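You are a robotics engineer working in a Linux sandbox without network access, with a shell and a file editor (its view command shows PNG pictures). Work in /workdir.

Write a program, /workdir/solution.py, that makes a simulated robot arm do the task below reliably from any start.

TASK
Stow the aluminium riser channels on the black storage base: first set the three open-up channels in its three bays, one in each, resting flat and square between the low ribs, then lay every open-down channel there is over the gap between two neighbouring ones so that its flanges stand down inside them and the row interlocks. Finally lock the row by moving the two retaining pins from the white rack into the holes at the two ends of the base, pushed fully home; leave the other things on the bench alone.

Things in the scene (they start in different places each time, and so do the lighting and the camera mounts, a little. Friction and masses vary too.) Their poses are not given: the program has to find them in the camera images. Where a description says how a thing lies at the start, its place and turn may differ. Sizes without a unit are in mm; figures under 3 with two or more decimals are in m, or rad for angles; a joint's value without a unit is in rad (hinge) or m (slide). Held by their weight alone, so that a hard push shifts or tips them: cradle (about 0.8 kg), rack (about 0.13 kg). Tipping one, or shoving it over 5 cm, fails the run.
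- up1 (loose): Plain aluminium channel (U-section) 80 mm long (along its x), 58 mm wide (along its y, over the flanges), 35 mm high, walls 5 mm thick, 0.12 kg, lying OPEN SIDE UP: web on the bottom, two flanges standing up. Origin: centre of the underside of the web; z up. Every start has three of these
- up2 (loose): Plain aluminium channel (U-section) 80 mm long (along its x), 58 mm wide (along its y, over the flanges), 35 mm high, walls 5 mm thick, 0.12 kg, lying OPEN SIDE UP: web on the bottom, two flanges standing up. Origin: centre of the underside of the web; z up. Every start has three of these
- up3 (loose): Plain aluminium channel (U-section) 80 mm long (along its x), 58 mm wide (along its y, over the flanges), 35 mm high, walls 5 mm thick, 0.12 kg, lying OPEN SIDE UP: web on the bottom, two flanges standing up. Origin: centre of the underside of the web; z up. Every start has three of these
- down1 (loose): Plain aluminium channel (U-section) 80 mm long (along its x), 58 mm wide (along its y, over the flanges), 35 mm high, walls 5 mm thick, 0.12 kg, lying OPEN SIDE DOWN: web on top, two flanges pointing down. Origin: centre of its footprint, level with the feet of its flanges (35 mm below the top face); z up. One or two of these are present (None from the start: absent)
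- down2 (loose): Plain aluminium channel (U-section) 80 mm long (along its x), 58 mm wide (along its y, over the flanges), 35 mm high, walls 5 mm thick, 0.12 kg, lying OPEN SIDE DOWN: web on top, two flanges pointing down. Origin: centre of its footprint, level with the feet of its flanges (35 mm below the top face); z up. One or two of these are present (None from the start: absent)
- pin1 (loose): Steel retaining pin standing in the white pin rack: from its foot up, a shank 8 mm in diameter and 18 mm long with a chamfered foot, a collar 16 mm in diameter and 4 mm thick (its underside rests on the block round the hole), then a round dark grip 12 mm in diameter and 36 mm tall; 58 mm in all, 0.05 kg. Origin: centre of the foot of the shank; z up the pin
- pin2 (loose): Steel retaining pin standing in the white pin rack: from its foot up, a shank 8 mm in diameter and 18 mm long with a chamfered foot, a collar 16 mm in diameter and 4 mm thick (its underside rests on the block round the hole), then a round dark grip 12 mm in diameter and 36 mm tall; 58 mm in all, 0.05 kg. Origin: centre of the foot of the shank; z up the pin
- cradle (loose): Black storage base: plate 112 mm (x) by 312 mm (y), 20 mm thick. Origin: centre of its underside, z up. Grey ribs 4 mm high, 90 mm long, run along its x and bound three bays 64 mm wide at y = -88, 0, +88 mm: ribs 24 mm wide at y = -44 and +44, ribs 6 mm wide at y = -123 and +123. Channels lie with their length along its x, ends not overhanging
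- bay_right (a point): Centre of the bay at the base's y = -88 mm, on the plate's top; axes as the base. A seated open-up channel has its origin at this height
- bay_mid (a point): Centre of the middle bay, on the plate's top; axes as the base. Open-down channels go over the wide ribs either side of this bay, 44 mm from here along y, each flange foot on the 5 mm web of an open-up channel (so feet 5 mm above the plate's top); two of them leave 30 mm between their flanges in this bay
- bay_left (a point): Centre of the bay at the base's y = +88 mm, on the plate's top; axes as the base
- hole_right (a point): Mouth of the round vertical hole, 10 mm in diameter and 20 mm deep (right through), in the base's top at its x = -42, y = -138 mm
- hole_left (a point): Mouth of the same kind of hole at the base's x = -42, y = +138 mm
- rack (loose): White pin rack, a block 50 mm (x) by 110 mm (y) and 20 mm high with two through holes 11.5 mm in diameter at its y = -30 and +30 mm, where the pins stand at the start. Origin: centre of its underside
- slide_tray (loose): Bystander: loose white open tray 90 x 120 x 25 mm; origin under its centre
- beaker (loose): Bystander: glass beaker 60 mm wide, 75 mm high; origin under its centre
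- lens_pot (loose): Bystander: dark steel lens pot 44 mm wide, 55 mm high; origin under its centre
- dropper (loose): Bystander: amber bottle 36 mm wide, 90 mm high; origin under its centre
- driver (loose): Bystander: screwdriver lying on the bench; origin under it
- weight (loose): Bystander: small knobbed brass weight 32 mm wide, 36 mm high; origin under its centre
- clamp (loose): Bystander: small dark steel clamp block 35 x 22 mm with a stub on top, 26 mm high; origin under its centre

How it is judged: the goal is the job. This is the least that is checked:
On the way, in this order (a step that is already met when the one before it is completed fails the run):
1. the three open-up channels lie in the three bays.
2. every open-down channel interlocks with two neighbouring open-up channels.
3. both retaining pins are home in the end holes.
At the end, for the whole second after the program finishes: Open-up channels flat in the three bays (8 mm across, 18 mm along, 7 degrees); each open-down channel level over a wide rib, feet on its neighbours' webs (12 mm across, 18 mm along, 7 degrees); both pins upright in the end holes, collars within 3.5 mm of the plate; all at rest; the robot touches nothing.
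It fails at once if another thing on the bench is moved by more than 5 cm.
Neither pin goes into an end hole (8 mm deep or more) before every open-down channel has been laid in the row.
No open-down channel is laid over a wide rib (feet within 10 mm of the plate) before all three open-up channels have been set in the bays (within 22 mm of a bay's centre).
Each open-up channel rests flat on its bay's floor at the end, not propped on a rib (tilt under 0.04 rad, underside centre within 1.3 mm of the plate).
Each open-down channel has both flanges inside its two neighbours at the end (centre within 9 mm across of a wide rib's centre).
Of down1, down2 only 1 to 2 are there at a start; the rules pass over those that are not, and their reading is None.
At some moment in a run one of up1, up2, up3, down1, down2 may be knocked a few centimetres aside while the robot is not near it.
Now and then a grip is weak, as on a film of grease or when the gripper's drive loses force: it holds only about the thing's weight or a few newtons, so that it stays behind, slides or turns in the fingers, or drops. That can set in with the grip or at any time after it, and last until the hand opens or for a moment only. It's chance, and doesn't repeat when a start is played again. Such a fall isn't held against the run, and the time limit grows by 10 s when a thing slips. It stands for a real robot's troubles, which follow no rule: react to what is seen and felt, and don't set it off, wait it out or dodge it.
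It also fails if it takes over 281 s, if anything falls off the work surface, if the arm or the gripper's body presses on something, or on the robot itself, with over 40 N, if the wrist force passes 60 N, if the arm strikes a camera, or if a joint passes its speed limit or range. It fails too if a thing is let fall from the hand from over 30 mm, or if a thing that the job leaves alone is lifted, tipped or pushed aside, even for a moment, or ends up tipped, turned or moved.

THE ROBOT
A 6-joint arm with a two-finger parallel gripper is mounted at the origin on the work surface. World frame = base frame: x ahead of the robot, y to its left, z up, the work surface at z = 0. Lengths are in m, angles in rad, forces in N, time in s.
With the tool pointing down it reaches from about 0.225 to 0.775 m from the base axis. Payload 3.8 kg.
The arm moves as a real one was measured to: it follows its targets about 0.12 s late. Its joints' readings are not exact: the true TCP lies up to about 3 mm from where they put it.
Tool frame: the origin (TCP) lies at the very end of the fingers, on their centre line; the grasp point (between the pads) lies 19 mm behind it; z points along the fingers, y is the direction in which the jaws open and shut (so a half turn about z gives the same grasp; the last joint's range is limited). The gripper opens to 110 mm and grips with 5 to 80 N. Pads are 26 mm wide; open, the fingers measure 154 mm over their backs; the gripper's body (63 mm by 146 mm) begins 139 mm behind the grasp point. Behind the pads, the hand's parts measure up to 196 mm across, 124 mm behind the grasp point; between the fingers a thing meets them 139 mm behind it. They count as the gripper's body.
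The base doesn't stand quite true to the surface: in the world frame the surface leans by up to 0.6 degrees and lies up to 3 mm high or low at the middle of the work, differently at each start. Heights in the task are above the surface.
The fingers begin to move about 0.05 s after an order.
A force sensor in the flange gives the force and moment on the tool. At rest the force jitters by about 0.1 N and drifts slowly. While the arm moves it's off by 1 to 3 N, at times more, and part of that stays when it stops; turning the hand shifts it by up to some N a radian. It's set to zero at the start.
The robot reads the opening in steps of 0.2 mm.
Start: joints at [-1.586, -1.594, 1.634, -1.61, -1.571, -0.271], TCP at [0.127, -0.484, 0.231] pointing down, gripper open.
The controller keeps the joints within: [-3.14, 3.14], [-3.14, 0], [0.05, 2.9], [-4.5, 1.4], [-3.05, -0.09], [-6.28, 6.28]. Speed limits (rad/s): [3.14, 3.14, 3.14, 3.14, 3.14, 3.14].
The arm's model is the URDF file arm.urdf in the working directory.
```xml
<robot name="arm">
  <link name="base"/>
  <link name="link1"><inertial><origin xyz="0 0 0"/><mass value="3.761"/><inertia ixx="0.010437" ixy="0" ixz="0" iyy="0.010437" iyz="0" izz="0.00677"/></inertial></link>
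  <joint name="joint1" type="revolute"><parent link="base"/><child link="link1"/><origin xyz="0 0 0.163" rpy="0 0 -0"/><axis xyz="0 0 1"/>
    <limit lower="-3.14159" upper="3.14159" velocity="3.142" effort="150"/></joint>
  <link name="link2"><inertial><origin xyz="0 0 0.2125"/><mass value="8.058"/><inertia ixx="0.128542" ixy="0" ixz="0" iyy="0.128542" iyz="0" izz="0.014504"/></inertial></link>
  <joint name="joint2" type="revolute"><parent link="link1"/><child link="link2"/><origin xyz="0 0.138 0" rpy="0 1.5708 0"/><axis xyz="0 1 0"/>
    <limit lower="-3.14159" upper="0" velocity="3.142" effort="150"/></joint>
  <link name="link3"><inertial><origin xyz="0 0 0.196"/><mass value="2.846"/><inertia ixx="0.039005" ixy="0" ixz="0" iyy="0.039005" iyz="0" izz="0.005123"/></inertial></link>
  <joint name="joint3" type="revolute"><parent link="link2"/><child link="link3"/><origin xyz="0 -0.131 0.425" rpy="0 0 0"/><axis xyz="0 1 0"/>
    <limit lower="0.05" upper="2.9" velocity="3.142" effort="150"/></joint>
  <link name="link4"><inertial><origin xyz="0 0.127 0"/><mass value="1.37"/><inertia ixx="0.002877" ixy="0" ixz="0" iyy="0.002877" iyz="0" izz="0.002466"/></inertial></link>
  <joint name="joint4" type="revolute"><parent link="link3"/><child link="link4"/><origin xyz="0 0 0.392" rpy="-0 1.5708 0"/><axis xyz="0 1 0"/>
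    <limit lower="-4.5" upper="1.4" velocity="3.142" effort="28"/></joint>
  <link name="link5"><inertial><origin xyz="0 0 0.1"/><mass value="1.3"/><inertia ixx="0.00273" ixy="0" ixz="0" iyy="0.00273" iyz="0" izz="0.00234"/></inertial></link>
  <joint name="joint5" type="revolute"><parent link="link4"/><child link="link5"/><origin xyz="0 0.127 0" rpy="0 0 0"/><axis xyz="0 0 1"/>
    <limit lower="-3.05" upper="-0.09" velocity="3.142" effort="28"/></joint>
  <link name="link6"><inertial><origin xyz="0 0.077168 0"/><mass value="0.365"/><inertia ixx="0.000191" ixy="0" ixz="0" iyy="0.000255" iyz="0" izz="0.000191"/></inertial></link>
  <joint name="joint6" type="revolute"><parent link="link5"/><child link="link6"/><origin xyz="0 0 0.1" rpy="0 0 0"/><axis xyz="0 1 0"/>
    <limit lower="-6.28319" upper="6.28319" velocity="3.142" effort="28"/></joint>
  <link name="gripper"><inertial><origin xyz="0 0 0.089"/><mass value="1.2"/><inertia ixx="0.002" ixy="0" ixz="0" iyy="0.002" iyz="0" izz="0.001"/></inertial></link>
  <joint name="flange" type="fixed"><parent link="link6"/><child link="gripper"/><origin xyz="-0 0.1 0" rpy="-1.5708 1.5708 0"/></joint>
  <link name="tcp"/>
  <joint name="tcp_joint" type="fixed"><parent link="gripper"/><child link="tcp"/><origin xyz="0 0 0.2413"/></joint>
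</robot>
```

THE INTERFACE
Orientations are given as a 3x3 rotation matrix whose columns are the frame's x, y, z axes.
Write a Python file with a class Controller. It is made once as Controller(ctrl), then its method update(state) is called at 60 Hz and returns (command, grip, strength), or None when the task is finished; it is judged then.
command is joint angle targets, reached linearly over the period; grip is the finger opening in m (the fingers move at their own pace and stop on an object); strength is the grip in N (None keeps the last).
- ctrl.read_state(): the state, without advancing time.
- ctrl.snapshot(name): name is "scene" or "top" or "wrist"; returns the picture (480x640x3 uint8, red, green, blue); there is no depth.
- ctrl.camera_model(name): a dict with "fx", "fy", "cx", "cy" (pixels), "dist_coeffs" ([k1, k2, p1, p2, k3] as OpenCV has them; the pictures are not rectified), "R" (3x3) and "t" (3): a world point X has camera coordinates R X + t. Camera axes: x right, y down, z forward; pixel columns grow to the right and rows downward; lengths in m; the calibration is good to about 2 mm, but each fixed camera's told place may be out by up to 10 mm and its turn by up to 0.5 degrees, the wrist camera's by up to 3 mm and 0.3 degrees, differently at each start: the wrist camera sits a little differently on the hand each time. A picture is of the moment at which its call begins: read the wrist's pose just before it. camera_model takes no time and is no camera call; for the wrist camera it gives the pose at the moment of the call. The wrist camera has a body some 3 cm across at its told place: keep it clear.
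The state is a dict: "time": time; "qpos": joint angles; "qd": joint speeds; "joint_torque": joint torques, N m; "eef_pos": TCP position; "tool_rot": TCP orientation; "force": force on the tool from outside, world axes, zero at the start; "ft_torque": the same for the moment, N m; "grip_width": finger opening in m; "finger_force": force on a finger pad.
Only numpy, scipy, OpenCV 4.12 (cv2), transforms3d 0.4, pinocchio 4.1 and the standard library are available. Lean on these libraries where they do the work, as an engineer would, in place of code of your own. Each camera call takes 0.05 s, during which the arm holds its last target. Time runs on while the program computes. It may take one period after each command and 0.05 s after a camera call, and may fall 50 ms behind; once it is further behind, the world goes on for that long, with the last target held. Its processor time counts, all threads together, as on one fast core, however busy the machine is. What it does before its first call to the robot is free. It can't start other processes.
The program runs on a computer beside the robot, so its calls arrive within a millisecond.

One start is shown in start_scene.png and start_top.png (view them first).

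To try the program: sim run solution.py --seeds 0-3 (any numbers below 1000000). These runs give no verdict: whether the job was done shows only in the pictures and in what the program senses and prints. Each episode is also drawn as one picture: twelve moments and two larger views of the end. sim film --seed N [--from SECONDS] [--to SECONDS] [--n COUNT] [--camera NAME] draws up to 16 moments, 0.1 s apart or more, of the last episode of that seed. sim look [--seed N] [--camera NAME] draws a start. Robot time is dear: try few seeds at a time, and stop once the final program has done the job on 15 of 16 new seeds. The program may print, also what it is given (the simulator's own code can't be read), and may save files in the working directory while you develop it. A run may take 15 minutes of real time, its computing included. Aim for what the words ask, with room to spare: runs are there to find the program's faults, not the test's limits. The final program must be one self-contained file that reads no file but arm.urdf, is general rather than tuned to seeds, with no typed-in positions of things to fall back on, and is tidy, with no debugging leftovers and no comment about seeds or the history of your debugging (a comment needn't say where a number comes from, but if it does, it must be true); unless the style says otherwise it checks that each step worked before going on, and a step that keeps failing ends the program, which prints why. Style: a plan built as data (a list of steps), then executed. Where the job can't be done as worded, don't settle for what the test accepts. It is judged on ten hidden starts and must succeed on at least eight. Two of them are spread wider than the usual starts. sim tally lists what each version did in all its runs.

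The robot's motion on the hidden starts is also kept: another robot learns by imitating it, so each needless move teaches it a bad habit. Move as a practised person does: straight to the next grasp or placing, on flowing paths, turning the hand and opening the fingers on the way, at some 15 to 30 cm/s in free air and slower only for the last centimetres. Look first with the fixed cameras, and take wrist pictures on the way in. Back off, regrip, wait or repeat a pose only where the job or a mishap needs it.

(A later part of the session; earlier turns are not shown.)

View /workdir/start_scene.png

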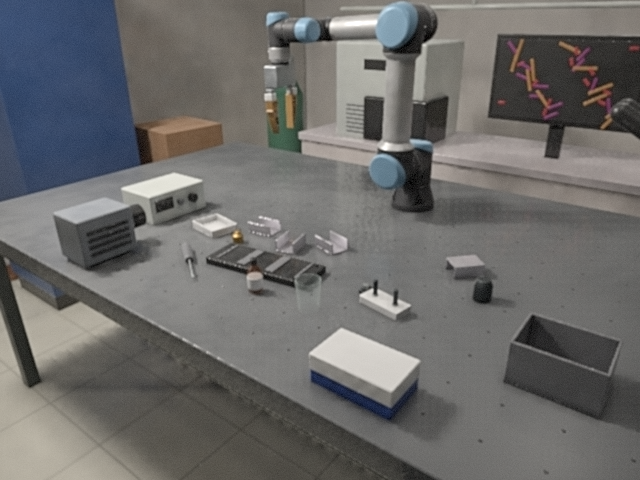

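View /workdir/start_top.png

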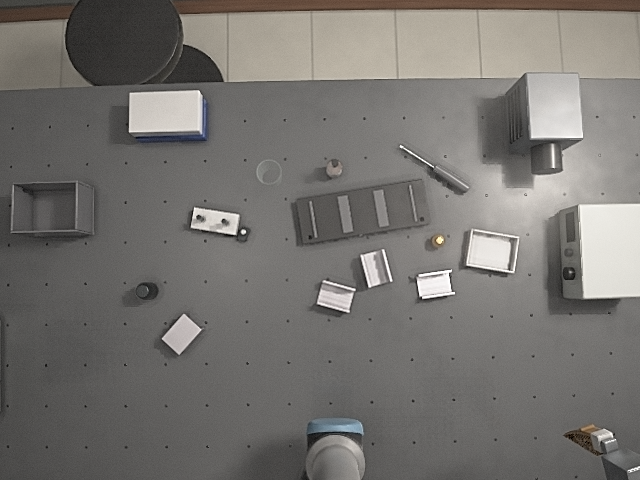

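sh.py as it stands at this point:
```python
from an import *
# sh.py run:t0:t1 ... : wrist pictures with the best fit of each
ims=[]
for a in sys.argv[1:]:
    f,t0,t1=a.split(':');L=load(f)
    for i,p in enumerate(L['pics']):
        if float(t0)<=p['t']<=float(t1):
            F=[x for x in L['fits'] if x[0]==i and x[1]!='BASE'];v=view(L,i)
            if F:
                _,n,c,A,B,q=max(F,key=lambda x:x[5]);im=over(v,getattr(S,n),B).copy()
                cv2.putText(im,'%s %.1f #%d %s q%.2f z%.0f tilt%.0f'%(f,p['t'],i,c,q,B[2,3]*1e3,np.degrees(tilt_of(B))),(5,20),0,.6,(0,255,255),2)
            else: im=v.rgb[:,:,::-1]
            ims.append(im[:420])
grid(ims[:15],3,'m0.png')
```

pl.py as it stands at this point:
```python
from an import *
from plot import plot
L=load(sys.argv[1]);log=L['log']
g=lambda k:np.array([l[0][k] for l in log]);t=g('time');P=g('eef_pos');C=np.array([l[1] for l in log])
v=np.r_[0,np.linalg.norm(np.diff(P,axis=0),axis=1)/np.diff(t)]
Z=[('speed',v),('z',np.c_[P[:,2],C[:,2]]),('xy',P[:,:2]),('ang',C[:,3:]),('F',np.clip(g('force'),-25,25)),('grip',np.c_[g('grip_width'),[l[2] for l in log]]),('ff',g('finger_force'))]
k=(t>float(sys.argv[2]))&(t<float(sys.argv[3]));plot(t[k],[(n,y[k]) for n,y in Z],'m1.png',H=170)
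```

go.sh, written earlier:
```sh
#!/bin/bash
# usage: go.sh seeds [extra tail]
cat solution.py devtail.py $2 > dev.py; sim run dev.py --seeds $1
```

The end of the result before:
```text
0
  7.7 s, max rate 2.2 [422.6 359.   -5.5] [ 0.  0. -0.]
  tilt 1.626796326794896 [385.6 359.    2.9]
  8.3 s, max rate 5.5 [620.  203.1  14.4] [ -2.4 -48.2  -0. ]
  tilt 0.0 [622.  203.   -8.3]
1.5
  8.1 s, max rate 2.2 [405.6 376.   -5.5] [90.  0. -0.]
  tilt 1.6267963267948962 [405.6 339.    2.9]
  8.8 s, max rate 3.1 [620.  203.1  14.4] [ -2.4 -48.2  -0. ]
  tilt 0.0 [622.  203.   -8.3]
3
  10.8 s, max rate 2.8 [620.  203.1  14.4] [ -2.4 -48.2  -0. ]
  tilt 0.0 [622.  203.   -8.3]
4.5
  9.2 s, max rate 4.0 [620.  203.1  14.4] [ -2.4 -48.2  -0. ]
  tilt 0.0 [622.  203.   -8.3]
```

```bash
cd /workdir && ./go.sh 17-20 dropp.py 2>&1 | cut -c1-220
```

```text
seed 17: ran (143.44 s, 1.86 s of it while the program computed)
  peaks (forces smoothed over 0.04 s; joint_speed as a share of its limit): {'wrist_N': 22.87, 'joint_speed': 0.79}
  printed:
       [7829.72]
    10.2 s, open-up channel 3: the grip feels weak.
       [weak 11.9 N at 10.25 open-up channel 3]
       [weak 4.0 N at 30.90 pin 2]
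       [dropped pin 2 at 30.9, [0.63  0.204 0.126]]
    31.1 s, pin 2: it slipped out of the fingers.
    45.1 s, open-up channel 2: it has come out of its place.
    45.1 s, pin 2: it must wait until the row is put right.
    61.4 s, open-down channel 1: the grip feels weak.
       [weak 9.5 N at 61.38 open-down channel 1]
    73.1 s, pin 2: it stopped short of home.
    86.8 s, pin 2: it does not go into the left hole.
    88.9 s, pin 2: it stopped short of home.
    102.6 s, pin 2: it does not go into the left hole.
    104.8 s, pin 2: it stopped short of home.
    119.2 s, pin 2: it does not sit properly in the left hole.
       [weak 4.1 N at 124.49 pin 1]
       [dropped pin 1 at 124.5, [0.542 0.244 0.136]]
    124.7 s, pin 1: it slipped out of the fingers.
    126.5 s, pin 1: it is not where it was.
    135.0 s, pin 1: it does not sit properly in the right hole.
    137.8 s, pin 1: it is not where it was.
    141.2 s, pin 1: the hand met something.
    The row is stowed and locked.
seed 18: stopped at 0.00 s: the program stopped with an error, or used up its computing time (0.0 s)
  peaks (forces smoothed over 0.04 s; joint_speed as a share of its limit): {'wrist_N': 0.0, 'joint_speed': 0.0}
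  printed:
    Traceback (most recent call last):
      File "/workdir/dev.py", line 1427, in <module>
        _dir='/workdir/data/r%.2f'%_tm.time(); _os.makedirs(_dir); _F=open(_dir+'/log','wb'); print('   [%s]'%_dir[-7:])
                                               ~~~~~~~~~~~~^^^^^^
    FileExistsError: [Errno 17] File exists: '/workdir/data/r1799227829.30'
seed 19: ran (64.72 s, 1.05 s of it while the program computed)
  peaks (forces smoothed over 0.04 s; joint_speed as a share of its limit): {'wrist_N': 25.64, 'joint_speed': 0.79}
  printed:
       [7829.30]
       [weak 1.9 N at 29.66 pin 1]
       [dropped pin 1 at 29.7, [0.461 0.379 0.107]]
    29.8 s, pin 1: it slipped out of the fingers.
    39.0 s, pin 1: it does not sit properly in the left hole.
       [weak 1.9 N at 44.15 pin 2]
       [dropped pin 2 at 44.2, [0.456 0.313 0.133]]
    44.3 s, pin 2: it slipped out of the fingers.
    60.5 s, pin 2: it does not sit properly in the right hole.
    62.4 s, pin 2: it is not where it was.
    The row is stowed and locked.
seed 20: ran (54.71 s, 1.68 s of it while the program computed)
  peaks (forces smoothed over 0.04 s; joint_speed as a share of its limit): {'wrist_N': 15.79, 'joint_speed': 0.42}
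  printed:
       [7829.63]
    22.5 s, open-down channel 1: the grip feels weak.
       [weak 9.6 N at 22.46 open-down channel 1]
       [weak 4.0 N at 36.67 pin 1]
       [dropped pin 1 at 36.7, [0.684 0.209 0.109]]
    36.9 s, pin 1: it slipped out of the fingers.
       [weak 4.0 N at 45.72 pin 2]
       [dropped pin 2 at 45.8, [0.655 0.262 0.102]]
    45.9 s, pin 2: it slipped out of the fingers.
    The row is stowed and locked.
seed 17 drawn, picture: /workdir/pics/film_79_17.png
seed 19 drawn, picture: /workdir/pics/film_79_19.png
seed 20 drawn, picture: /workdir/pics/film_79_20.png
4 run
```

```bash
cd /workdir && sed -i "s/_dir='\/workdir\/data\/r%.2f'%_tm.time(); _os.makedirs(_dir);/_dir='\/workdir\/data\/r%d.%02d'%(_tm.time(),np.random.default_rng().integers(100)); _os.makedirs(_dir);/" devtail.py; python sh.py 7829.30:31:41 7829.30:58:65; cp m0.png m2.png; python sh.py 7829.72:64:75 7829.72:118:144; python an.py 7829.30 29 99 | grep -E "STEP|feel|PIN" | cut -c1-140;  python an.py 7829.72 30 199 | grep -E "STEP|feel|PIN" | cut -c1-140
```

View /workdir/m2.png

View /workdir/m0.png

```text
30.0 STEP pin 1 -> left hole
30.3 pic31 PIN_IN_RACK View.find [427.3 390.7   3.1] yaw -170.31 tilt [-0.  0.] d=[0. 0. 0.] q=0.00
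30.3 pic31 PIN_IN_BASE View.find [613.2 -61.8   2.6] yaw -6.46 tilt [ 0.1 -0.6] d=[0. 0. 0.] q=0.00
30.3 pic31 PIN_IN_BASE View.find [654.  221.8   5. ] yaw -6.50 tilt [ 0.1 -0.6] d=[ 0.3 -0.3  0. ] q=0.42
30.3 STEP pin 1 -> left hole
34.2 feel z-floor=9.4
38.4 feel z-floor=11.1
39.0 pic38 PIN_IN_BASE View.find [659.4 218.7   5. ] yaw -6.50 tilt [ 0.1 -0.6] d=[ 0.2 -0.4 -0. ] q=0.63
39.2 STEP pin 1 -> left hole
39.5 pic39 PIN_IN_RACK View.find [427.3 390.7   3.1] yaw -170.31 tilt [-0.  0.] d=[0. 0. 0.] q=0.00
39.5 pic39 PIN_IN_BASE View.find [613.2 -61.8   2.6] yaw -6.46 tilt [ 0.1 -0.6] d=[0. 0. 0.] q=0.00
39.5 pic39 PIN_IN_BASE View.find [654.8 218.7   4.5] yaw -6.39 tilt [ 0.  -0.3] d=[-0.1 -0.1 -0. ] q=0.37
40.7 pic40 PIN_IN_RACK View.find [427.3 390.7   3.1] yaw -170.31 tilt [-0.  0.] d=[0. 0. 0.] q=0.00
40.7 pic40 PIN_IN_BASE View.find [613.2 -61.8   2.6] yaw -6.46 tilt [ 0.1 -0.6] d=[0. 0. 0.] q=0.00
40.7 pic40 PIN_IN_BASE View.find [655.6 219.4   2.1] yaw -6.57 tilt [ 0.1 -0.4] d=[ 0.2 -0.  -0. ] q=0.91
40.7 STEP pin 2 -> right hole
42.0 pic41 PIN_IN_RACK View.find [443.2 337.7   2.6] yaw -168.98 tilt [0. 0.] d=[-0.5  0.  -0. ] q=0.51
42.2 pic42 PIN_IN_RACK View.find [443.2 337.8   2.6] yaw -170.57 tilt [-0.  0.] d=[-0.3  0.5 -0. ] q=0.72
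44.5 STEP pin 2 -> right hole
44.8 pic44 PIN_IN_RACK View.find [432.2 398.4   2.6] yaw -170.57 tilt [-0.  0.] d=[ 0.1 -1.   0. ] q=0.17
44.8 pic44 PIN_IN_RACK View.find [441.9 338.8   2.6] yaw -170.57 tilt [-0.  0.] d=[ 0.3 -0.7  0. ] q=0.17
44.8 pic44 PIN_IN_BASE View.find [613.2 -61.8   2.6] yaw -6.46 tilt [ 0.1 -0.6] d=[0. 0. 0.] q=0.00
44.8 STEP pin 2 -> right hole
47.2 feel z-floor=12.7
50.7 feel z-floor=6.0
50.9 STEP pin 2 -> right hole
55.7 feel z-floor=10.4
59.9 feel z-floor=12.3
60.5 pic55 PIN_IN_BASE View.find [626.8 -55.4   2.6] yaw -6.46 tilt [ 0.1 -0.6] d=[0.6 0.  0. ] q=0.57
60.7 STEP pin 2 -> right hole
61.0 pic56 PIN_IN_RACK View.find [426.5 390.4   2.6] yaw -170.57 tilt [-0.  0.] d=[0. 0. 0.] q=0.00
61.0 pic56 PIN_IN_RACK View.find [436.3 331.2   2.6] yaw -170.57 tilt [-0.  0.] d=[0. 0. 0.] q=0.00
61.0 pic56 PIN_IN_BASE View.find [628.7 -55.8  -2.3] yaw -5.81 tilt [-0.  -0.4] d=[-0.4  0.  -0. ] q=0.45
61.0 STEP pin 2 -> right hole
62.6 STEP pin 2 -> right hole
63.3 pic59 PIN_IN_RACK View.find [426.5 390.4   2.6] yaw -170.57 tilt [-0.  0.] d=[0. 0. 0.] q=0.00
63.3 pic59 PIN_IN_RACK View.find [436.3 331.2   2.6] yaw -170.57 tilt [-0.  0.] d=[0. 0. 0.] q=0.00
63.3 pic59 PIN_IN_BASE View.find [620.8 -55.4   2.1] yaw -6.53 tilt [-0.1 -0.5] d=[ 0.1  0.1 -0. ] q=0.71
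31.2 STEP pin 2 -> left hole
31.9 pic32 PIN_IN_RACK View.find [539.8 362.7   4.8] yaw -15.39 tilt [-0. -0.] d=[-0.9 -0.1  0. ] q=0.20
31.9 pic32 PIN_IN_BASE View.find [616.7 -87.9   0.8] yaw -1.26 tilt [-0.1 -0.4] d=[ 0.  0. -0.] q=0.00
31.9 pic32 PIN_IN_BASE View.find [633.7 197.6   4.1] yaw -1.33 tilt [-0.4 -0.7] d=[-0.2  0.6  0. ] q=0.51
32.8 pic33 PIN_IN_RACK View.find [540.7 363.9   4.8] yaw -15.39 tilt [-0. -0.] d=[-1.   0.2  0. ] q=0.16
32.8 pic33 PIN_IN_BASE View.find [616.7 -87.9   0.8] yaw -1.26 tilt [-0.1 -0.4] d=[ 0.  0. -0.] q=0.00
32.8 pic33 PIN_IN_BASE View.find [634. 198.   4.] yaw -1.35 tilt [-0.4 -0.6] d=[0.2 0.5 0. ] q=0.39
32.8 STEP pin 2 -> left hole
35.4 feel z-floor=12.7
39.5 feel z-floor=5.9
39.6 STEP pin 2 -> left hole
44.8 feel z-floor=8.8
45.3 STEP open-down channel 1 -> free place
52.3 feel z-floor=6.5
52.5 STEP open-up channel 2 -> right bay
54.3 STEP open-up channel 2 -> right bay
58.5 feel z-floor=6.1
59.0 STEP open-down channel 1 -> right gap
61.5 feel z-floor=0.1
64.8 feel z-floor=5.5
65.3 STEP pin 2 -> left hole
69.0 feel z-floor=8.8
73.1 feel z-floor=19.8
74.0 feel z-floor=26.0
74.9 feel z-floor=25.9
75.8 feel z-floor=26.0
76.7 feel z-floor=26.0
77.6 feel z-floor=26.1
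78.8 feel z-floor=25.9
79.6 feel z-floor=26.0
80.5 feel z-floor=25.9
81.5 feel z-floor=26.0
82.4 feel z-floor=26.1
83.3 feel z-floor=26.1
84.6 feel z-floor=25.9
85.7 feel z-floor=26.0
86.8 feel z-floor=26.1
87.0 STEP pin 2 -> left hole
88.9 feel z-floor=19.8
89.8 feel z-floor=26.0
90.7 feel z-floor=25.9
91.6 feel z-floor=26.0
92.5 feel z-floor=26.1
93.4 feel z-floor=26.1
94.6 feel z-floor=25.8
95.4 feel z-floor=26.0
96.3 feel z-floor=25.9
97.3 feel z-floor=26.0
98.2 feel z-floor=26.2
99.1 feel z-floor=26.3
100.5 feel z-floor=25.9
101.5 feel z-floor=25.9
102.6 feel z-floor=26.1
102.8 STEP pin 2 -> left hole
104.8 feel z-floor=19.7
105.6 feel z-floor=26.2
106.5 feel z-floor=26.1
107.4 feel z-floor=26.1
108.3 feel z-floor=26.1
109.2 feel z-floor=26.3
110.4 feel z-floor=26.0
111.2 feel z-floor=26.1
112.1 feel z-floor=26.1
113.1 feel z-floor=26.2
114.0 feel z-floor=26.3
114.9 feel z-floor=26.2
116.2 feel z-floor=26.0
117.3 feel z-floor=26.1
118.7 feel z-floor=25.6
119.2 pic70 PIN_IN_BASE View.find [641.4 200.3   4. ] yaw -1.35 tilt [-0.4 -0.6] d=[ 0.5  0.3 -0. ] q=0.46
119.4 STEP pin 2 -> left hole
119.8 pic71 PIN_IN_RACK View.find [537.2 357.    4.8] yaw -15.39 tilt [-0. -0.] d=[ 0. -0.  0.] q=0.00
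119.8 pic71 PIN_IN_BASE View.find [617.6 -87.5   1. ] yaw -1.32 tilt [-0.3 -0.5] d=[ 0.  0. -0.] q=0.00
119.8 pic71 PIN_IN_BASE View.find [633.4 199.4   5.3] yaw -1.52 tilt [-0.1 -0.2] d=[-1.  -0.2 -0. ] q=0.32
121.0 pic72 PIN_IN_RACK View.find [541.9 363.5   4.8] yaw -15.39 tilt [-0. -0.] d=[-0.5  0.9  0. ] q=0.11
121.0 pic72 PIN_IN_BASE View.find [617.6 -87.5   1. ] yaw -1.32 tilt [-0.3 -0.5] d=[ 0.  0. -0.] q=0.00
121.0 pic72 PIN_IN_BASE View.find [634.2 200.4   3.5] yaw -1.84 tilt [-0.2 -0.3] d=[-0.2 -0.1 -0. ] q=0.70
121.0 STEP pin 1 -> right hole
122.4 pic73 PIN_IN_RACK View.find [527.6 304.7   4.7] yaw -15.30 tilt [-0. -0.] d=[-0. -0.  0.] q=0.53
122.6 pic74 PIN_IN_RACK View.find [527.4 305.    4.7] yaw -15.46 tilt [-0. -0.] d=[-0.1  0.3  0. ] q=0.73
124.8 STEP pin 1 -> right hole
125.1 pic76 PIN_IN_RACK View.find [529.3 297.4   4.7] yaw -15.46 tilt [-0. -0.] d=[ 0.7 -1.1 -0. ] q=0.29
125.1 pic76 PIN_IN_RACK View.find [536.4 356.4   4.7] yaw -15.46 tilt [-0. -0.] d=[0. 0. 0.] q=0.00
125.1 pic76 PIN_IN_BASE View.find [624.  -73.6   1. ] yaw -1.32 tilt [-0.3 -0.5] d=[-0.1 -0.1  0. ] q=0.18
125.1 STEP pin 1 -> right hole
126.8 STEP pin 1 -> right hole
127.5 pic79 PIN_IN_RACK View.find [525.4 307.4   4.7] yaw -15.46 tilt [-0. -0.] d=[-1.2  0.5  0. ] q=0.16
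127.5 pic79 PIN_IN_RACK View.find [542.7 367.7   4.7] yaw -15.46 tilt [-0. -0.] d=[-0.5  1.1  0. ] q=0.15
127.5 pic79 PIN_IN_BASE View.find [617.6 -87.5   1. ] yaw -1.32 tilt [-0.3 -0.5] d=[ 0.  0. -0.] q=0.00
127.5 STEP pin 1 -> right hole
130.0 feel z-floor=8.1
134.4 feel z-floor=13.1
135.0 pic86 PIN_IN_BASE View.find [627.5 -77.1   1. ] yaw -1.32 tilt [-0.3 -0.5] d=[-0.1  0.5 -0. ] q=0.30
135.2 STEP pin 1 -> right hole
135.5 pic87 PIN_IN_RACK View.find [520.4 298.6   4.7] yaw -15.46 tilt [-0. -0.] d=[-0. -0.  0.] q=0.00
135.5 pic87 PIN_IN_RACK View.find [536.4 356.4   4.7] yaw -15.46 tilt [-0. -0.] d=[0. 0. 0.] q=0.00
135.5 pic87 PIN_IN_BASE View.find [628.3 -77.7   2.6] yaw -1.12 tilt [-0.3 -0.1] d=[1.3 0.3 0. ] q=0.47
135.5 STEP pin 1 -> right hole
138.0 STEP pin 1 -> right hole
138.7 pic90 PIN_IN_RACK View.find [520.4 298.6   4.7] yaw -15.46 tilt [-0. -0.] d=[-0. -0.  0.] q=0.00
138.7 pic90 PIN_IN_RACK View.find [536.4 356.4   4.7] yaw -15.46 tilt [-0. -0.] d=[0. 0. 0.] q=0.00
138.7 pic90 PIN_IN_BASE View.find [624.  -77.7   4.2] yaw -1.73 tilt [-0.3 -0.2] d=[ 0.1  0.1 -0. ] q=0.57
138.7 STEP pin 1 -> right hole
141.3 STEP pin 1 -> right hole
142.0 pic93 PIN_IN_RACK View.find [520.4 298.6   4.7] yaw -15.46 tilt [-0. -0.] d=[-0. -0.  0.] q=0.00
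142.0 pic93 PIN_IN_RACK View.find [536.4 356.4   4.7] yaw -15.46 tilt [-0. -0.] d=[0. 0. 0.] q=0.00
142.0 pic93 PIN_IN_BASE View.find [621.5 -77.5   1.9] yaw -1.23 tilt [-0.3 -0.2] d=[ 0.1 -0.4 -0. ] q=0.70
```

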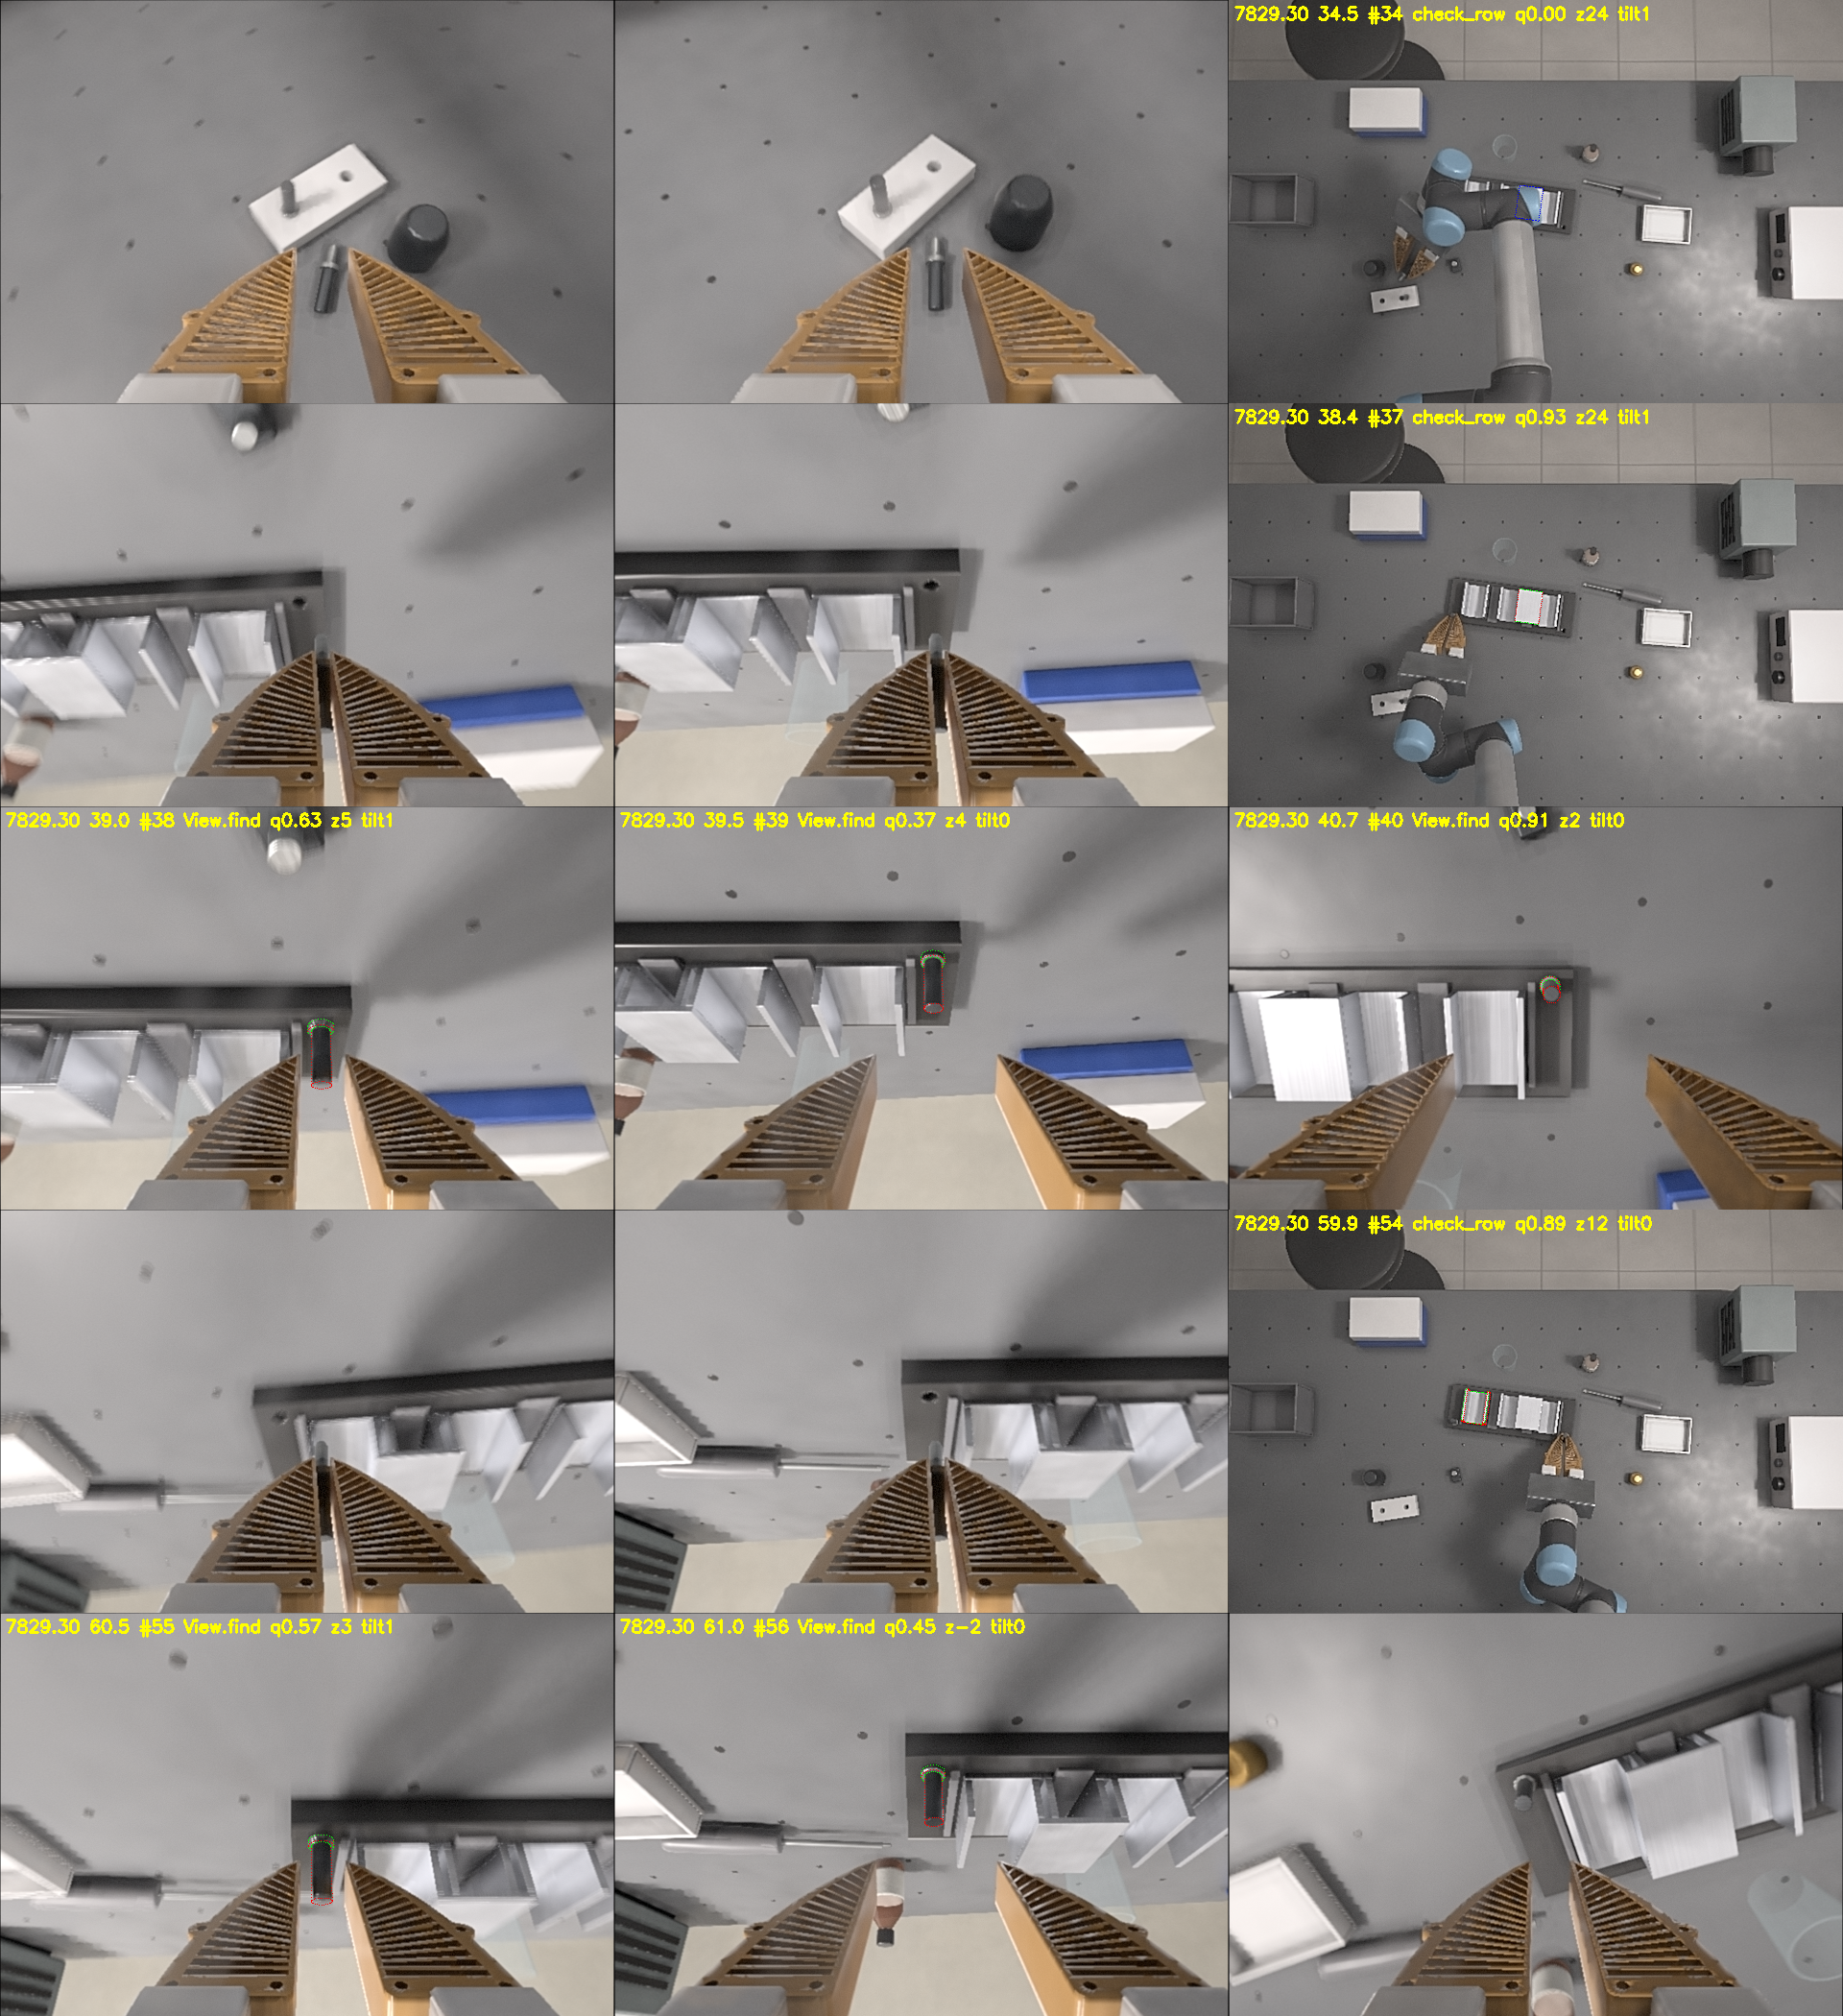

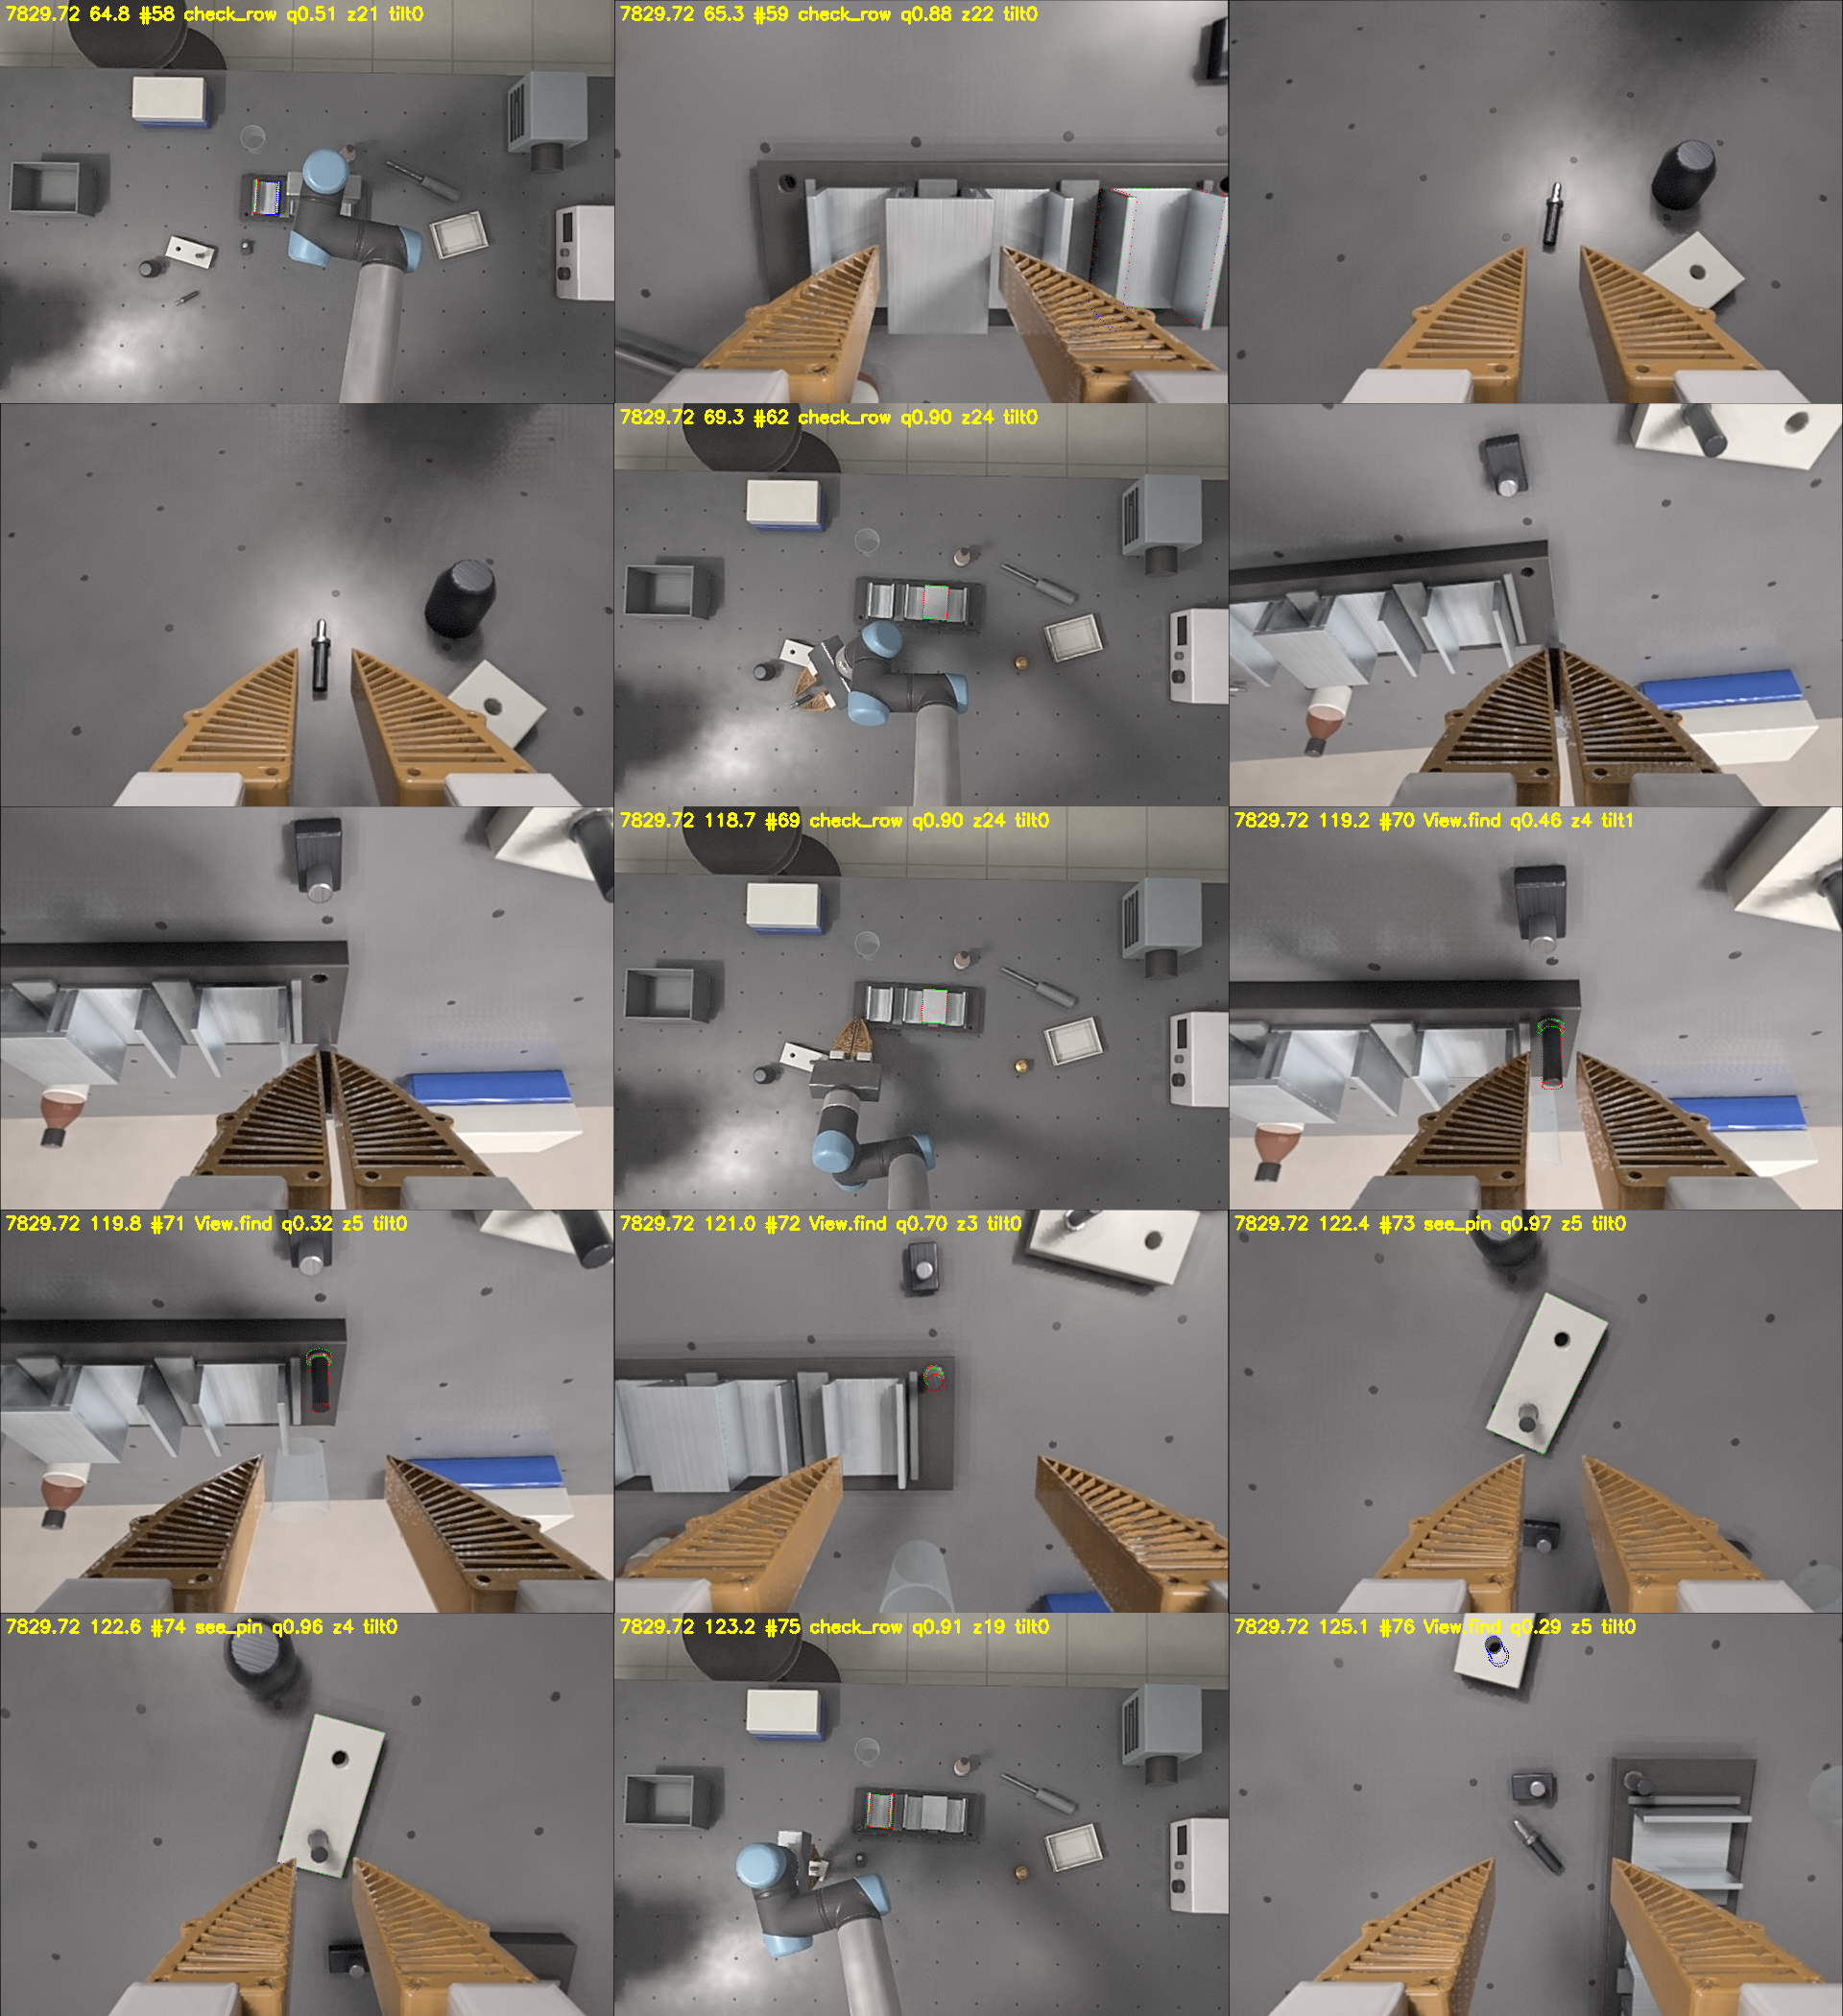

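```bash
cd /workdir && python pl.py 7829.72 66 90
```

View /workdir/m1.png

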